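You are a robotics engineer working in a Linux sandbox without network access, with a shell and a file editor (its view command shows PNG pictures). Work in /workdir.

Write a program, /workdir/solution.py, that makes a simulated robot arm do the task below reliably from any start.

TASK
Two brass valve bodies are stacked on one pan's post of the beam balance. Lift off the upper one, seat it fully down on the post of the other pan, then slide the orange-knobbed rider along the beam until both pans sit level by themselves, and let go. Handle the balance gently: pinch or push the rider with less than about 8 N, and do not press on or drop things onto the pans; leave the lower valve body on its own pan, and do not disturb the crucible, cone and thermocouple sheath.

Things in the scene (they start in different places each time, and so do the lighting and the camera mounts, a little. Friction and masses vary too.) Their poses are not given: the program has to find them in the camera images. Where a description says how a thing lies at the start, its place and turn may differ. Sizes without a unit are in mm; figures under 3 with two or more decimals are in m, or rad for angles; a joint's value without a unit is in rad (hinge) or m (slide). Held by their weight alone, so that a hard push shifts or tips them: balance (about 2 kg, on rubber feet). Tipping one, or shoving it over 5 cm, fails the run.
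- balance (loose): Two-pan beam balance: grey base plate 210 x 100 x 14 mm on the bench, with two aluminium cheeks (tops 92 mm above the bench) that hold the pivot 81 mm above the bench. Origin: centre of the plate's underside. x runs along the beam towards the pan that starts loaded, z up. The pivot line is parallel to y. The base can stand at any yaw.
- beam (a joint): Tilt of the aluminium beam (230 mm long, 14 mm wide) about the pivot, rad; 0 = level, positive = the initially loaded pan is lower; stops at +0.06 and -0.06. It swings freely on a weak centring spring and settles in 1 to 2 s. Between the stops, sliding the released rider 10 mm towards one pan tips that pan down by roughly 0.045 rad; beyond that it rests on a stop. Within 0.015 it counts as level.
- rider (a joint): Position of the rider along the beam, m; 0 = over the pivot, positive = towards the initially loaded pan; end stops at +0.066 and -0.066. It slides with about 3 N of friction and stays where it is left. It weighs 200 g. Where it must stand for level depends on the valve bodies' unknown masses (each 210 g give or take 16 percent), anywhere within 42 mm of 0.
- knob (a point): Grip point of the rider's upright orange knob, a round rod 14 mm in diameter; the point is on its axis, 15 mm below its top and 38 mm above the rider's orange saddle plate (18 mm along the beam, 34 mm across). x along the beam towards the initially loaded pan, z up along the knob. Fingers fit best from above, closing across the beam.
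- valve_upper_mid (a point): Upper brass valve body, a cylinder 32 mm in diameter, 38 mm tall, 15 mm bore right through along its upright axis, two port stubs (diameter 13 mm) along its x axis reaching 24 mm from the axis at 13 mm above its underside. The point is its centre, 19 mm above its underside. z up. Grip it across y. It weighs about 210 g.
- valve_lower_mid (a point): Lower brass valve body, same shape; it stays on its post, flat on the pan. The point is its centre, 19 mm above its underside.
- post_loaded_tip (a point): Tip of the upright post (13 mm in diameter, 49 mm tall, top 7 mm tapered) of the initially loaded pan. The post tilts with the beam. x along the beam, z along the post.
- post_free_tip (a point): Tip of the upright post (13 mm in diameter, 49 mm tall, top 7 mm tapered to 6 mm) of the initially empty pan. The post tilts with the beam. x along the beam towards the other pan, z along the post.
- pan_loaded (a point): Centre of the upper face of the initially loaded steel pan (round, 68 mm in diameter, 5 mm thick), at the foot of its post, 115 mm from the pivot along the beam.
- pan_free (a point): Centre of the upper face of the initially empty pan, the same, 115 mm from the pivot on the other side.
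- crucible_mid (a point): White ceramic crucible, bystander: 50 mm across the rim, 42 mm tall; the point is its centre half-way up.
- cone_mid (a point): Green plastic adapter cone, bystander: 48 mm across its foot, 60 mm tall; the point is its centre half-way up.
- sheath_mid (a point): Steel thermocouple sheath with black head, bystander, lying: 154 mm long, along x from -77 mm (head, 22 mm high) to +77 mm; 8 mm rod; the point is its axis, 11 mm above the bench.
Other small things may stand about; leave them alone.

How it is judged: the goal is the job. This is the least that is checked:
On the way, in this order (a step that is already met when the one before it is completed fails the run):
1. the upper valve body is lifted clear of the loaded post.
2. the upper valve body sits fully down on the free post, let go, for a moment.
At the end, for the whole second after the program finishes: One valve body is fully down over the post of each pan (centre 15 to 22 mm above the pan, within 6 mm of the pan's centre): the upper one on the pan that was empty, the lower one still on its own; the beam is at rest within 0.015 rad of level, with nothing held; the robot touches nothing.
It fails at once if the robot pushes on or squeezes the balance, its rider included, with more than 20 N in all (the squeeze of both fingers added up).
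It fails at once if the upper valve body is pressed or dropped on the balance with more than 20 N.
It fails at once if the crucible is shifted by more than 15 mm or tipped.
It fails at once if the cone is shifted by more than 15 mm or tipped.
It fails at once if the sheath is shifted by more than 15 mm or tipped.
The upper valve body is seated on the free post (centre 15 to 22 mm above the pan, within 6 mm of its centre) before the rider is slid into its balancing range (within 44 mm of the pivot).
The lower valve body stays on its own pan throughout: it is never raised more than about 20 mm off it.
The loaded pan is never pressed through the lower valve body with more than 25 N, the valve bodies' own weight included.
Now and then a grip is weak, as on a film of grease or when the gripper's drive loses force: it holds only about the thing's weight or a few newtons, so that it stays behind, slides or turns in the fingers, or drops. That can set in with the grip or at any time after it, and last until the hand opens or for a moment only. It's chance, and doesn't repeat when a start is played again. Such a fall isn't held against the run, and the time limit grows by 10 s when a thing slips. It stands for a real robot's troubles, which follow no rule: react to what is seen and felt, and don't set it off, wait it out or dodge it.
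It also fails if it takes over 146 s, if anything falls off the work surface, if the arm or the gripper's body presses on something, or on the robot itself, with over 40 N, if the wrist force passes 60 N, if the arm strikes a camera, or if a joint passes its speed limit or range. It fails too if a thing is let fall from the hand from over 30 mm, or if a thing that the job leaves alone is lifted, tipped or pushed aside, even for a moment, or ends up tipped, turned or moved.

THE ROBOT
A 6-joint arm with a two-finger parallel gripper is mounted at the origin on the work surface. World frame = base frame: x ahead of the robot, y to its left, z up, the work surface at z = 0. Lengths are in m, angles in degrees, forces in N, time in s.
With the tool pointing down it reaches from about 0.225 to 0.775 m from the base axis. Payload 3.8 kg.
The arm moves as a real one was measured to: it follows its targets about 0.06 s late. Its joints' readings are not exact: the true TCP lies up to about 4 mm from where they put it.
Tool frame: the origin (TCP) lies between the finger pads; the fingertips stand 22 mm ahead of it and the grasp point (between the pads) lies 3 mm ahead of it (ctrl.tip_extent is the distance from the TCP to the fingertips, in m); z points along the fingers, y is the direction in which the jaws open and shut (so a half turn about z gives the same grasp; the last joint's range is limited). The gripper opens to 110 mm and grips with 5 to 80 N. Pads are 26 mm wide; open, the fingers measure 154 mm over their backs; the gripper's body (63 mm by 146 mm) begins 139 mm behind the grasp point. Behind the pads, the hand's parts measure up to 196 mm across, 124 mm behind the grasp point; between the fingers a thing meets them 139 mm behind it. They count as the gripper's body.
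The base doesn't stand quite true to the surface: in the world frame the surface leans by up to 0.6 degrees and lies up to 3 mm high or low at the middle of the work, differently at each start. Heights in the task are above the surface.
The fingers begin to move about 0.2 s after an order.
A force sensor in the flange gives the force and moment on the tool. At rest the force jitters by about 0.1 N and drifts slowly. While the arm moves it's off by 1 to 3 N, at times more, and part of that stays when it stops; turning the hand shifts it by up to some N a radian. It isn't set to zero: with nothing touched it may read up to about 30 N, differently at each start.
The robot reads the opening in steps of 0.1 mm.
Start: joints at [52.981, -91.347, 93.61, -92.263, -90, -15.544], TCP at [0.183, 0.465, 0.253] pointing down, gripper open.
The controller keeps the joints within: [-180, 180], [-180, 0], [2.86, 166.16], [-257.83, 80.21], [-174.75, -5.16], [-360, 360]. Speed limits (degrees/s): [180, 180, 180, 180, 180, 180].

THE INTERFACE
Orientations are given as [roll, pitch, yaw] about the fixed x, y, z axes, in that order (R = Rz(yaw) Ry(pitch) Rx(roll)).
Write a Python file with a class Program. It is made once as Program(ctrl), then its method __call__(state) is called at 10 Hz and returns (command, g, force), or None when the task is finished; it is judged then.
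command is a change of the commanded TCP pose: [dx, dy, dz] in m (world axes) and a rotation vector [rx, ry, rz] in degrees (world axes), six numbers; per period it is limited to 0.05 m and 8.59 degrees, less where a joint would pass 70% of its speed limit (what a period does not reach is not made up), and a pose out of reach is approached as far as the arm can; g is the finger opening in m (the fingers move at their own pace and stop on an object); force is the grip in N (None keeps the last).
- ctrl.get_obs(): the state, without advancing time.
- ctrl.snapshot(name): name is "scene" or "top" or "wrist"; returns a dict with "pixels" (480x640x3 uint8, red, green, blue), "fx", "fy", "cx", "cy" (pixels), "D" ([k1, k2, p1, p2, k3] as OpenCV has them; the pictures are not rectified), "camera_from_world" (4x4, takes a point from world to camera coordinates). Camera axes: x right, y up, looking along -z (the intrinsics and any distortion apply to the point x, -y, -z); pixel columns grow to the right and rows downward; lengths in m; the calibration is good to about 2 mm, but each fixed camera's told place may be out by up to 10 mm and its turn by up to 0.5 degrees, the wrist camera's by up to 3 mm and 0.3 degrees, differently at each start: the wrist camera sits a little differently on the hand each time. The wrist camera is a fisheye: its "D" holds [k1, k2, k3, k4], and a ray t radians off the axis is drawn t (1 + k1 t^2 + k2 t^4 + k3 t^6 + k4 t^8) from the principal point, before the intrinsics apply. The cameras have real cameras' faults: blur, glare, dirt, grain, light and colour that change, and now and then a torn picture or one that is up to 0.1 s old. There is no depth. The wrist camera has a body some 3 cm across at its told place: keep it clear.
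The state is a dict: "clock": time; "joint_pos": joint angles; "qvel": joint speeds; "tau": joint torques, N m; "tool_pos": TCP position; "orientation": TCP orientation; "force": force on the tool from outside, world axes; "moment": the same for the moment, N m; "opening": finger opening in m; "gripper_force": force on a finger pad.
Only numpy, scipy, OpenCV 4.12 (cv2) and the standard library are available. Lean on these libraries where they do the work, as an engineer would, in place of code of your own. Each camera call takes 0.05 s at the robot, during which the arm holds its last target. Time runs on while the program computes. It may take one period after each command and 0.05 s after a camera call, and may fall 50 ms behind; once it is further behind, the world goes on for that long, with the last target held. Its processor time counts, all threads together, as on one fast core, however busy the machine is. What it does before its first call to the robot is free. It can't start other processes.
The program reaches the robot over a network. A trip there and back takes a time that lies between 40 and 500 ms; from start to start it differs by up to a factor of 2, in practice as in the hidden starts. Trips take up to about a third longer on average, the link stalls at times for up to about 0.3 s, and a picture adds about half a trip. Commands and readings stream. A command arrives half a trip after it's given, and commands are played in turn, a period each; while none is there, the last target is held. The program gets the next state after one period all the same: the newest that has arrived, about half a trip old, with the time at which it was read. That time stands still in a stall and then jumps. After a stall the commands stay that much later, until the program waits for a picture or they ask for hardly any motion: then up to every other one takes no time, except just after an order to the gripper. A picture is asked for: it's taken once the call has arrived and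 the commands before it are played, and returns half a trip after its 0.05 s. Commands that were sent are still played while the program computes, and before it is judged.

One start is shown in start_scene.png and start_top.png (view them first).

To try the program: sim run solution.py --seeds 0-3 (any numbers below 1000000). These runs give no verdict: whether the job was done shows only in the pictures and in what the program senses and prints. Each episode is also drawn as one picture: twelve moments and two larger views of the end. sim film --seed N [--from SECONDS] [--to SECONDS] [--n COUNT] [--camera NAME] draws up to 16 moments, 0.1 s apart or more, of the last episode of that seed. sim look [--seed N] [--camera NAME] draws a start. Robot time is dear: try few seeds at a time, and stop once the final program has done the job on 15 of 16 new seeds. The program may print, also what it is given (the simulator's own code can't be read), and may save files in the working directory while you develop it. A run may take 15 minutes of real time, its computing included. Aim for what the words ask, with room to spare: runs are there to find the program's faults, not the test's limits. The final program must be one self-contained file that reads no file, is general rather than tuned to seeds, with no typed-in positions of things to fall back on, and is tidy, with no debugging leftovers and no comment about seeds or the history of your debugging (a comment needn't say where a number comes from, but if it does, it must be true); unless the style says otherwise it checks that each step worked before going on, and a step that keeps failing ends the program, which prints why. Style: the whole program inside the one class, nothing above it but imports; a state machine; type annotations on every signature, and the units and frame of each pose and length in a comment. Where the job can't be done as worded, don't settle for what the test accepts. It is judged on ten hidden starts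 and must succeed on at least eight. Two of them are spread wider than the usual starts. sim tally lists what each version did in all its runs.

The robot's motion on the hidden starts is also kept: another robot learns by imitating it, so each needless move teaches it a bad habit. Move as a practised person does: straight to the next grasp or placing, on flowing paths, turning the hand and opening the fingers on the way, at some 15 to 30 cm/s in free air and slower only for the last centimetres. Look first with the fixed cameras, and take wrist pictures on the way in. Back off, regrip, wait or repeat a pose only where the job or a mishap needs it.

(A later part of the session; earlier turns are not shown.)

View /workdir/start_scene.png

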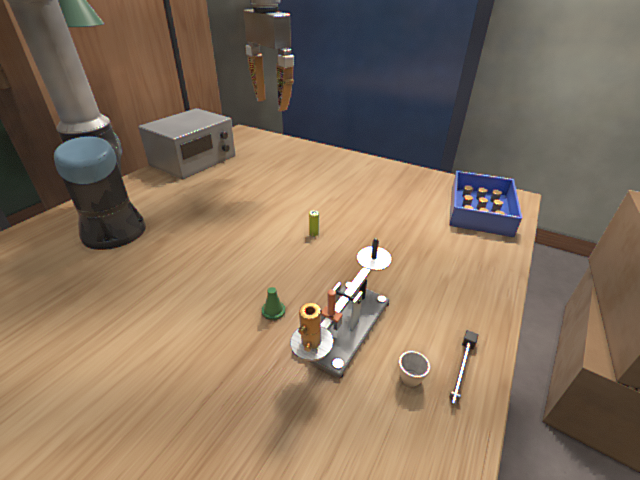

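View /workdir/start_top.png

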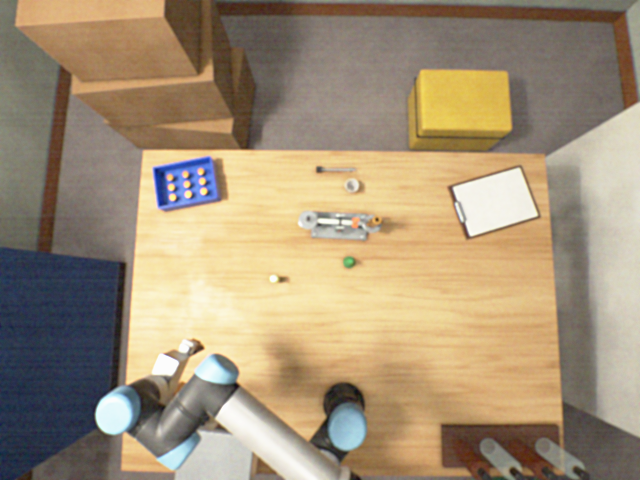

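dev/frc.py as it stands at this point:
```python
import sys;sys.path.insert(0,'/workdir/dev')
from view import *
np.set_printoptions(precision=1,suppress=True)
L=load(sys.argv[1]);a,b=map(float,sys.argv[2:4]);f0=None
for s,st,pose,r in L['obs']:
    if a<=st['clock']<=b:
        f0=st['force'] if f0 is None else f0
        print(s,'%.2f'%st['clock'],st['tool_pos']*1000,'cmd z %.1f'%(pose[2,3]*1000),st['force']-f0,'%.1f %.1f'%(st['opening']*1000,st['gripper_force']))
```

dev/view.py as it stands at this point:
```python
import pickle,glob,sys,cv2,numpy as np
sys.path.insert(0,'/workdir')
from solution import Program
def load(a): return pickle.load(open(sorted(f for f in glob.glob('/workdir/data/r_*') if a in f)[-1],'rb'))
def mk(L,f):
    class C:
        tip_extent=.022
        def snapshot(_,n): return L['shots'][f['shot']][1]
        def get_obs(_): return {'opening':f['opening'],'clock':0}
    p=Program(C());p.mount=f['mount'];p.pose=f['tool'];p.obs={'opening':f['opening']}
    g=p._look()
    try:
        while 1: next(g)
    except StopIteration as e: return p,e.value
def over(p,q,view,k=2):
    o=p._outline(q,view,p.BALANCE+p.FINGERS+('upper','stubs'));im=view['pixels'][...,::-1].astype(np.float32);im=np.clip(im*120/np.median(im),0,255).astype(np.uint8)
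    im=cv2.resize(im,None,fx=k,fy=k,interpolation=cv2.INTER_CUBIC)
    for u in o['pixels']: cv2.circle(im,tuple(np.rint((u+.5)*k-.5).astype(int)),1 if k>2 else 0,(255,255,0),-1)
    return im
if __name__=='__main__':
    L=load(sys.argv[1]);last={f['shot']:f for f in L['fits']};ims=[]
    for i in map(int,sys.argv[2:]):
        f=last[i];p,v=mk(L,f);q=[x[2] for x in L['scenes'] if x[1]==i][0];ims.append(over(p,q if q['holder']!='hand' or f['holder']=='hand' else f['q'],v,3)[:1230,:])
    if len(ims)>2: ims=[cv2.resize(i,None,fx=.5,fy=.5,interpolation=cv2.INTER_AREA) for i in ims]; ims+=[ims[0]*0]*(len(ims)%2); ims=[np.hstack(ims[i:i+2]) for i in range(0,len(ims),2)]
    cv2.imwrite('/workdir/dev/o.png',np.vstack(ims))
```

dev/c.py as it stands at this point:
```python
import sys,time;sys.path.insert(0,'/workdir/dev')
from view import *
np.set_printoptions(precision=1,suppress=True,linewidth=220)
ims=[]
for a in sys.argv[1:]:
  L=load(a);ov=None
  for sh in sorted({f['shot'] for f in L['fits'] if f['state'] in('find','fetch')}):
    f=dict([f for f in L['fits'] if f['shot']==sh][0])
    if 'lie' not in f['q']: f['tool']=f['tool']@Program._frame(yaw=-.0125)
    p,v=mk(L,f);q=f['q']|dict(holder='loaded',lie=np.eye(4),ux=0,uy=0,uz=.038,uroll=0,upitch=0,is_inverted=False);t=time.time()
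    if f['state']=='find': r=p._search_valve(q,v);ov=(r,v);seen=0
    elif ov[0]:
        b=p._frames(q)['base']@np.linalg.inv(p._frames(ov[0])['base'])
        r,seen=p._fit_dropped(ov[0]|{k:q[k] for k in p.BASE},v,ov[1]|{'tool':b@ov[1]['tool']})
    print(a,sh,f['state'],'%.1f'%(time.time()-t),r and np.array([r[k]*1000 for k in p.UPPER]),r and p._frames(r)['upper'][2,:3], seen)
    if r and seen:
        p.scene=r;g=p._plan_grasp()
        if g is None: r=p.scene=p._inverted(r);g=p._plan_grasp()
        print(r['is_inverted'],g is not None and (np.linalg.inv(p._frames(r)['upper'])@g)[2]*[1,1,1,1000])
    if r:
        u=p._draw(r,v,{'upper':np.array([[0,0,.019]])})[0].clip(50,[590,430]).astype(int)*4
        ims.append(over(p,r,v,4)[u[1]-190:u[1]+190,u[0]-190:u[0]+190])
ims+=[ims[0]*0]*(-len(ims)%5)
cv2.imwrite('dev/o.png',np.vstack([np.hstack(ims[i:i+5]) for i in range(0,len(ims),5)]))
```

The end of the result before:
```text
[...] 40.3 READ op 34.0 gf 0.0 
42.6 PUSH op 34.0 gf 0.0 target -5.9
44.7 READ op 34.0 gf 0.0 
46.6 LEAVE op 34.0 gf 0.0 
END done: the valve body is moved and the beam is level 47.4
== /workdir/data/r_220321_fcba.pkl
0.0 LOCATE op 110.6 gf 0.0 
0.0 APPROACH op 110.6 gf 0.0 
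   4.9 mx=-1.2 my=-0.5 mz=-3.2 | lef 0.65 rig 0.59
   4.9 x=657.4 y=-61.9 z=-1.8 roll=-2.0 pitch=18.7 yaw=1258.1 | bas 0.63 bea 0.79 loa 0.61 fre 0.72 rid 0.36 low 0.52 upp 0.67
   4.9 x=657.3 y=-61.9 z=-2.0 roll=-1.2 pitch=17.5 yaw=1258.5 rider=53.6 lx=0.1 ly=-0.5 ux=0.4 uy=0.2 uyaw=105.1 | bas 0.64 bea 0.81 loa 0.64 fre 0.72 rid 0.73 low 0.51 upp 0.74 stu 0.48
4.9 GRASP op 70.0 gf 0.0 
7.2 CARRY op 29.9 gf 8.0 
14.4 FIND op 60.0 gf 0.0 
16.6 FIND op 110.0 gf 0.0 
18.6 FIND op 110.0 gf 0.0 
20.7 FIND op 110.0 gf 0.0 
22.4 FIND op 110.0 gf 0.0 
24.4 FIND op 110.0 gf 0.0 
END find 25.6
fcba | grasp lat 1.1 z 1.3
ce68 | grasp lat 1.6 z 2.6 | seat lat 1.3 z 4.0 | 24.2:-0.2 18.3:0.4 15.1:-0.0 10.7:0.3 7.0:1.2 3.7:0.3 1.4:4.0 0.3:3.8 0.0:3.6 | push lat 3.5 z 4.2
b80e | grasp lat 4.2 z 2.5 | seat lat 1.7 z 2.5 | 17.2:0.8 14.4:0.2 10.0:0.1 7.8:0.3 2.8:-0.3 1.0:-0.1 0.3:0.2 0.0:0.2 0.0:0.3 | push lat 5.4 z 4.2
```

```bash
cd /workdir; python3 dev/frc.py b80e 5.9 8.2; echo; python3 dev/frc.py b80e 19.5 22.6 | awk 'NR%2'; echo; python3 dev/frc.py fcba 9 14.5 | awk 'NR%4==0'; python3 dev/view.py b80e 5; cp dev/o.png dev/o1.png; cp pics/$(ls -t pics | grep _37.png | head -1) dev/f.png; python3 dev/c.py ce68
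```

View /workdir/dev/f.png

View /workdir/dev/o1.png

View /workdir/dev/o.png

```text
grasp 5.95 [605.4 -12.4 144.7] cmd z 144.5 [0. 0. 0.] 70.0 0.0
grasp 6.04 [605.4 -12.4 144.5] cmd z 144.5 [0.  0.2 0.1] 70.0 0.0
grasp 6.11 [605.4 -12.4 144.5] cmd z 144.5 [-0.5 -0.3  0.1] 70.0 0.0
grasp 6.23 [605.5 -12.4 144.6] cmd z 144.5 [-0.2  0.   0.5] 58.4 0.0
carry 6.35 [605.4 -12.3 144.5] cmd z 145.1 [-0.2  0.1  0.7] 29.9 8.0
carry 6.43 [605.4 -12.4 144.6] cmd z 149.6 [0.1 0.1 0.3] 29.9 8.0
carry 6.53 [605.5 -12.4 144.5] cmd z 159.4 [-0.2 -0.1  0.4] 29.9 8.0
carry 6.64 [605.5 -12.4 144.6] cmd z 172.2 [-0.1  0.   0.5] 29.9 8.0
carry 6.72 [605.4 -12.4 144.6] cmd z 184.9 [-0.4 -0.1 -0. ] 28.8 20.0
carry 6.83 [605.3 -12.3 145.3] cmd z 194.7 [-0.2  0.3 -3.3] 28.8 20.0
carry 6.92 [605.4 -12.  149.3] cmd z 199.2 [-0.3 -0.3 -4.5] 28.6 20.0
carry 6.99 [605.6 -11.7 155.2] cmd z 199.8 [ 1.  -0.5 -3.2] 28.3 20.0
carry 7.14 [606.7 -10.7 172.3] cmd z 199.8 [-1.3 -0.2 -2.7] 24.3 15.7
carry 7.23 [607.1 -10.1 183. ] cmd z 199.8 [-0.7  0.8  0. ] 22.3 0.0
carry 7.28 [607.4  -9.7 188.4] cmd z 199.8 [-0.5  0.4 -0.6] 22.1 0.0
carry 7.42 [607.6  -9.6 198.4] cmd z 199.8 [0.9 0.9 0.2] 22.1 0.0
carry 7.46 [607.2 -10.3 199.2] cmd z 199.8 [0.4 0.8 0.2] 22.1 0.0
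carry 7.63 [598.8 -23.8 199.7] cmd z 199.8 [ 1.7  3.1 -0.4] 22.1 0.0
carry 7.66 [596.6 -27.4 199.7] cmd z 199.8 [ 0.2  2.2 -0.3] 22.1 0.0
carry 7.78 [586.5 -43.2 199.8] cmd z 199.8 [-1.8 -1.5 -0.2] 22.1 0.0
carry 7.93 [572.1 -67.2 199.7] cmd z 199.8 [2.  0.2 0.1] 22.1 0.0
carry 8.05 [555.7 -93.5 199.7] cmd z 199.8 [ 2.1  1.2 -0.7] 22.1 0.0
carry 8.15 [ 541.9 -115.9  199.7] cmd z 199.8 [ 0.8 -0.9 -1.7] 22.1 0.0

grasp 19.57 [605.8 -12.5 146.2] cmd z 146.2 [0. 0. 0.] 70.0 0.0
grasp 19.78 [605.9 -12.5 146.1] cmd z 146.2 [ 0.1  0.1 -0.2] 60.9 0.0
carry 19.98 [605.9 -12.5 146.2] cmd z 146.7 [-0.2 -0.1  0.1] 29.8 8.0
carry 20.18 [605.9 -12.5 146.2] cmd z 161.1 [-0.1  0.2 -0.2] 29.8 8.0
carry 20.38 [605.9 -12.5 146.2] cmd z 186.7 [ 0.3 -0.2 -0.7] 28.8 20.0
carry 20.58 [605.8 -12.1 150.9] cmd z 201.0 [ 0.1  0.4 -4.6] 28.8 20.0
carry 20.78 [606.9 -10.8 172.8] cmd z 201.2 [-0.2  0.4 -3.3] 28.8 20.0
carry 20.95 [607.6  -9.8 192.6] cmd z 200.6 [ 0.4  0.4 -2.6] 28.8 20.0
carry 21.18 [595.8 -22.7 201.2] cmd z 200.1 [ 1.7  3.8 -3.4] 28.6 20.0
carry 21.39 [564.6 -57.2 200.7] cmd z 199.6 [ 0.4  0.4 -1.5] 28.6 20.0
carry 21.57 [534.4 -90.5 200.3] cmd z 199.2 [-1.   1.5 -4.1] 28.6 20.0
carry 21.78 [ 497.  -131.7  199.7] cmd z 199.1 [-0.9  1.3 -2. ] 28.6 20.0
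seat 21.99 [ 465.6 -166.3  199.2] cmd z 198.4 [-0.8 -1.1 -2.1] 28.6 20.0

carry 9.31 [615.4 -93.1 196.4] cmd z 196.6 [-2.4 -0.3  0.1] 29.1 20.0
carry 9.69 [ 573.5 -172.5  196.3] cmd z 193.3 [-1.5  2.  -1. ] 29.1 20.0
carry 10.17 [ 535.8 -242.7  196.1] cmd z 146.8 [-1.   0.6 -1.5] 29.1 20.0
carry 10.57 [ 535.8 -243.3  183.8] cmd z 89.8 [-0.8  0.5 -0.2] 29.1 20.0
carry 10.88 [ 535.7 -243.3  142.6] cmd z 43.3 [-1.3  1.2 -1.4] 29.1 20.0
carry 11.28 [ 535.7 -243.3   84.4] cmd z 40.0 [-1.   2.2 -0.6] 29.1 20.0
carry 11.74 [ 536.6 -245.6   45.1] cmd z 40.0 [-17.9  -6.2  40. ] 28.9 56.4
carry 12.12 [ 536.7 -245.4   44.6] cmd z 69.8 [-18.8  -2.8  36.1] 54.8 27.3
carry 12.54 [ 536.6 -245.2   45. ] cmd z 147.7 [-16.6  -5.   29.9] 59.9 25.2
carry 12.92 [ 535.7 -243.4   82.9] cmd z 196.1 [-2.3  0.7 -1.2] 60.0 0.0
carry 13.38 [ 535.9 -243.4  172.5] cmd z 196.6 [0.3 0.4 0.2] 60.0 0.0
carry 13.78 [ 535.7 -243.3  196.7] cmd z 196.6 [-1.   1.2 -0.1] 60.0 0.0
carry 14.13 [ 535.5 -243.2  195.9] cmd z 196.6 [-1.5  1.8  0.3] 60.0 0.0
ce68 3 find 2.1 [-144.6   24.7  141.4  -94.2  145.7  -47.5] [-0.   1.  -0.2] 0
ce68 4 fetch 2.8 [-116.3   10.2  229.7  -98.2  162.1  -44.6] [0.6 0.8 0.2] 0.0
ce68 5 find 1.2 [-186.3   50.1   18.7   -0.     0.1   54.4] [-0.  1. -0.] 0
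ce68 6 fetch 2.8 [-174.8   54.2   18.9    1.1    0.6  -72.3] [-0. -0.  1.] 0.5512484232584636
False [ 0.  0. -1. 35.]
```

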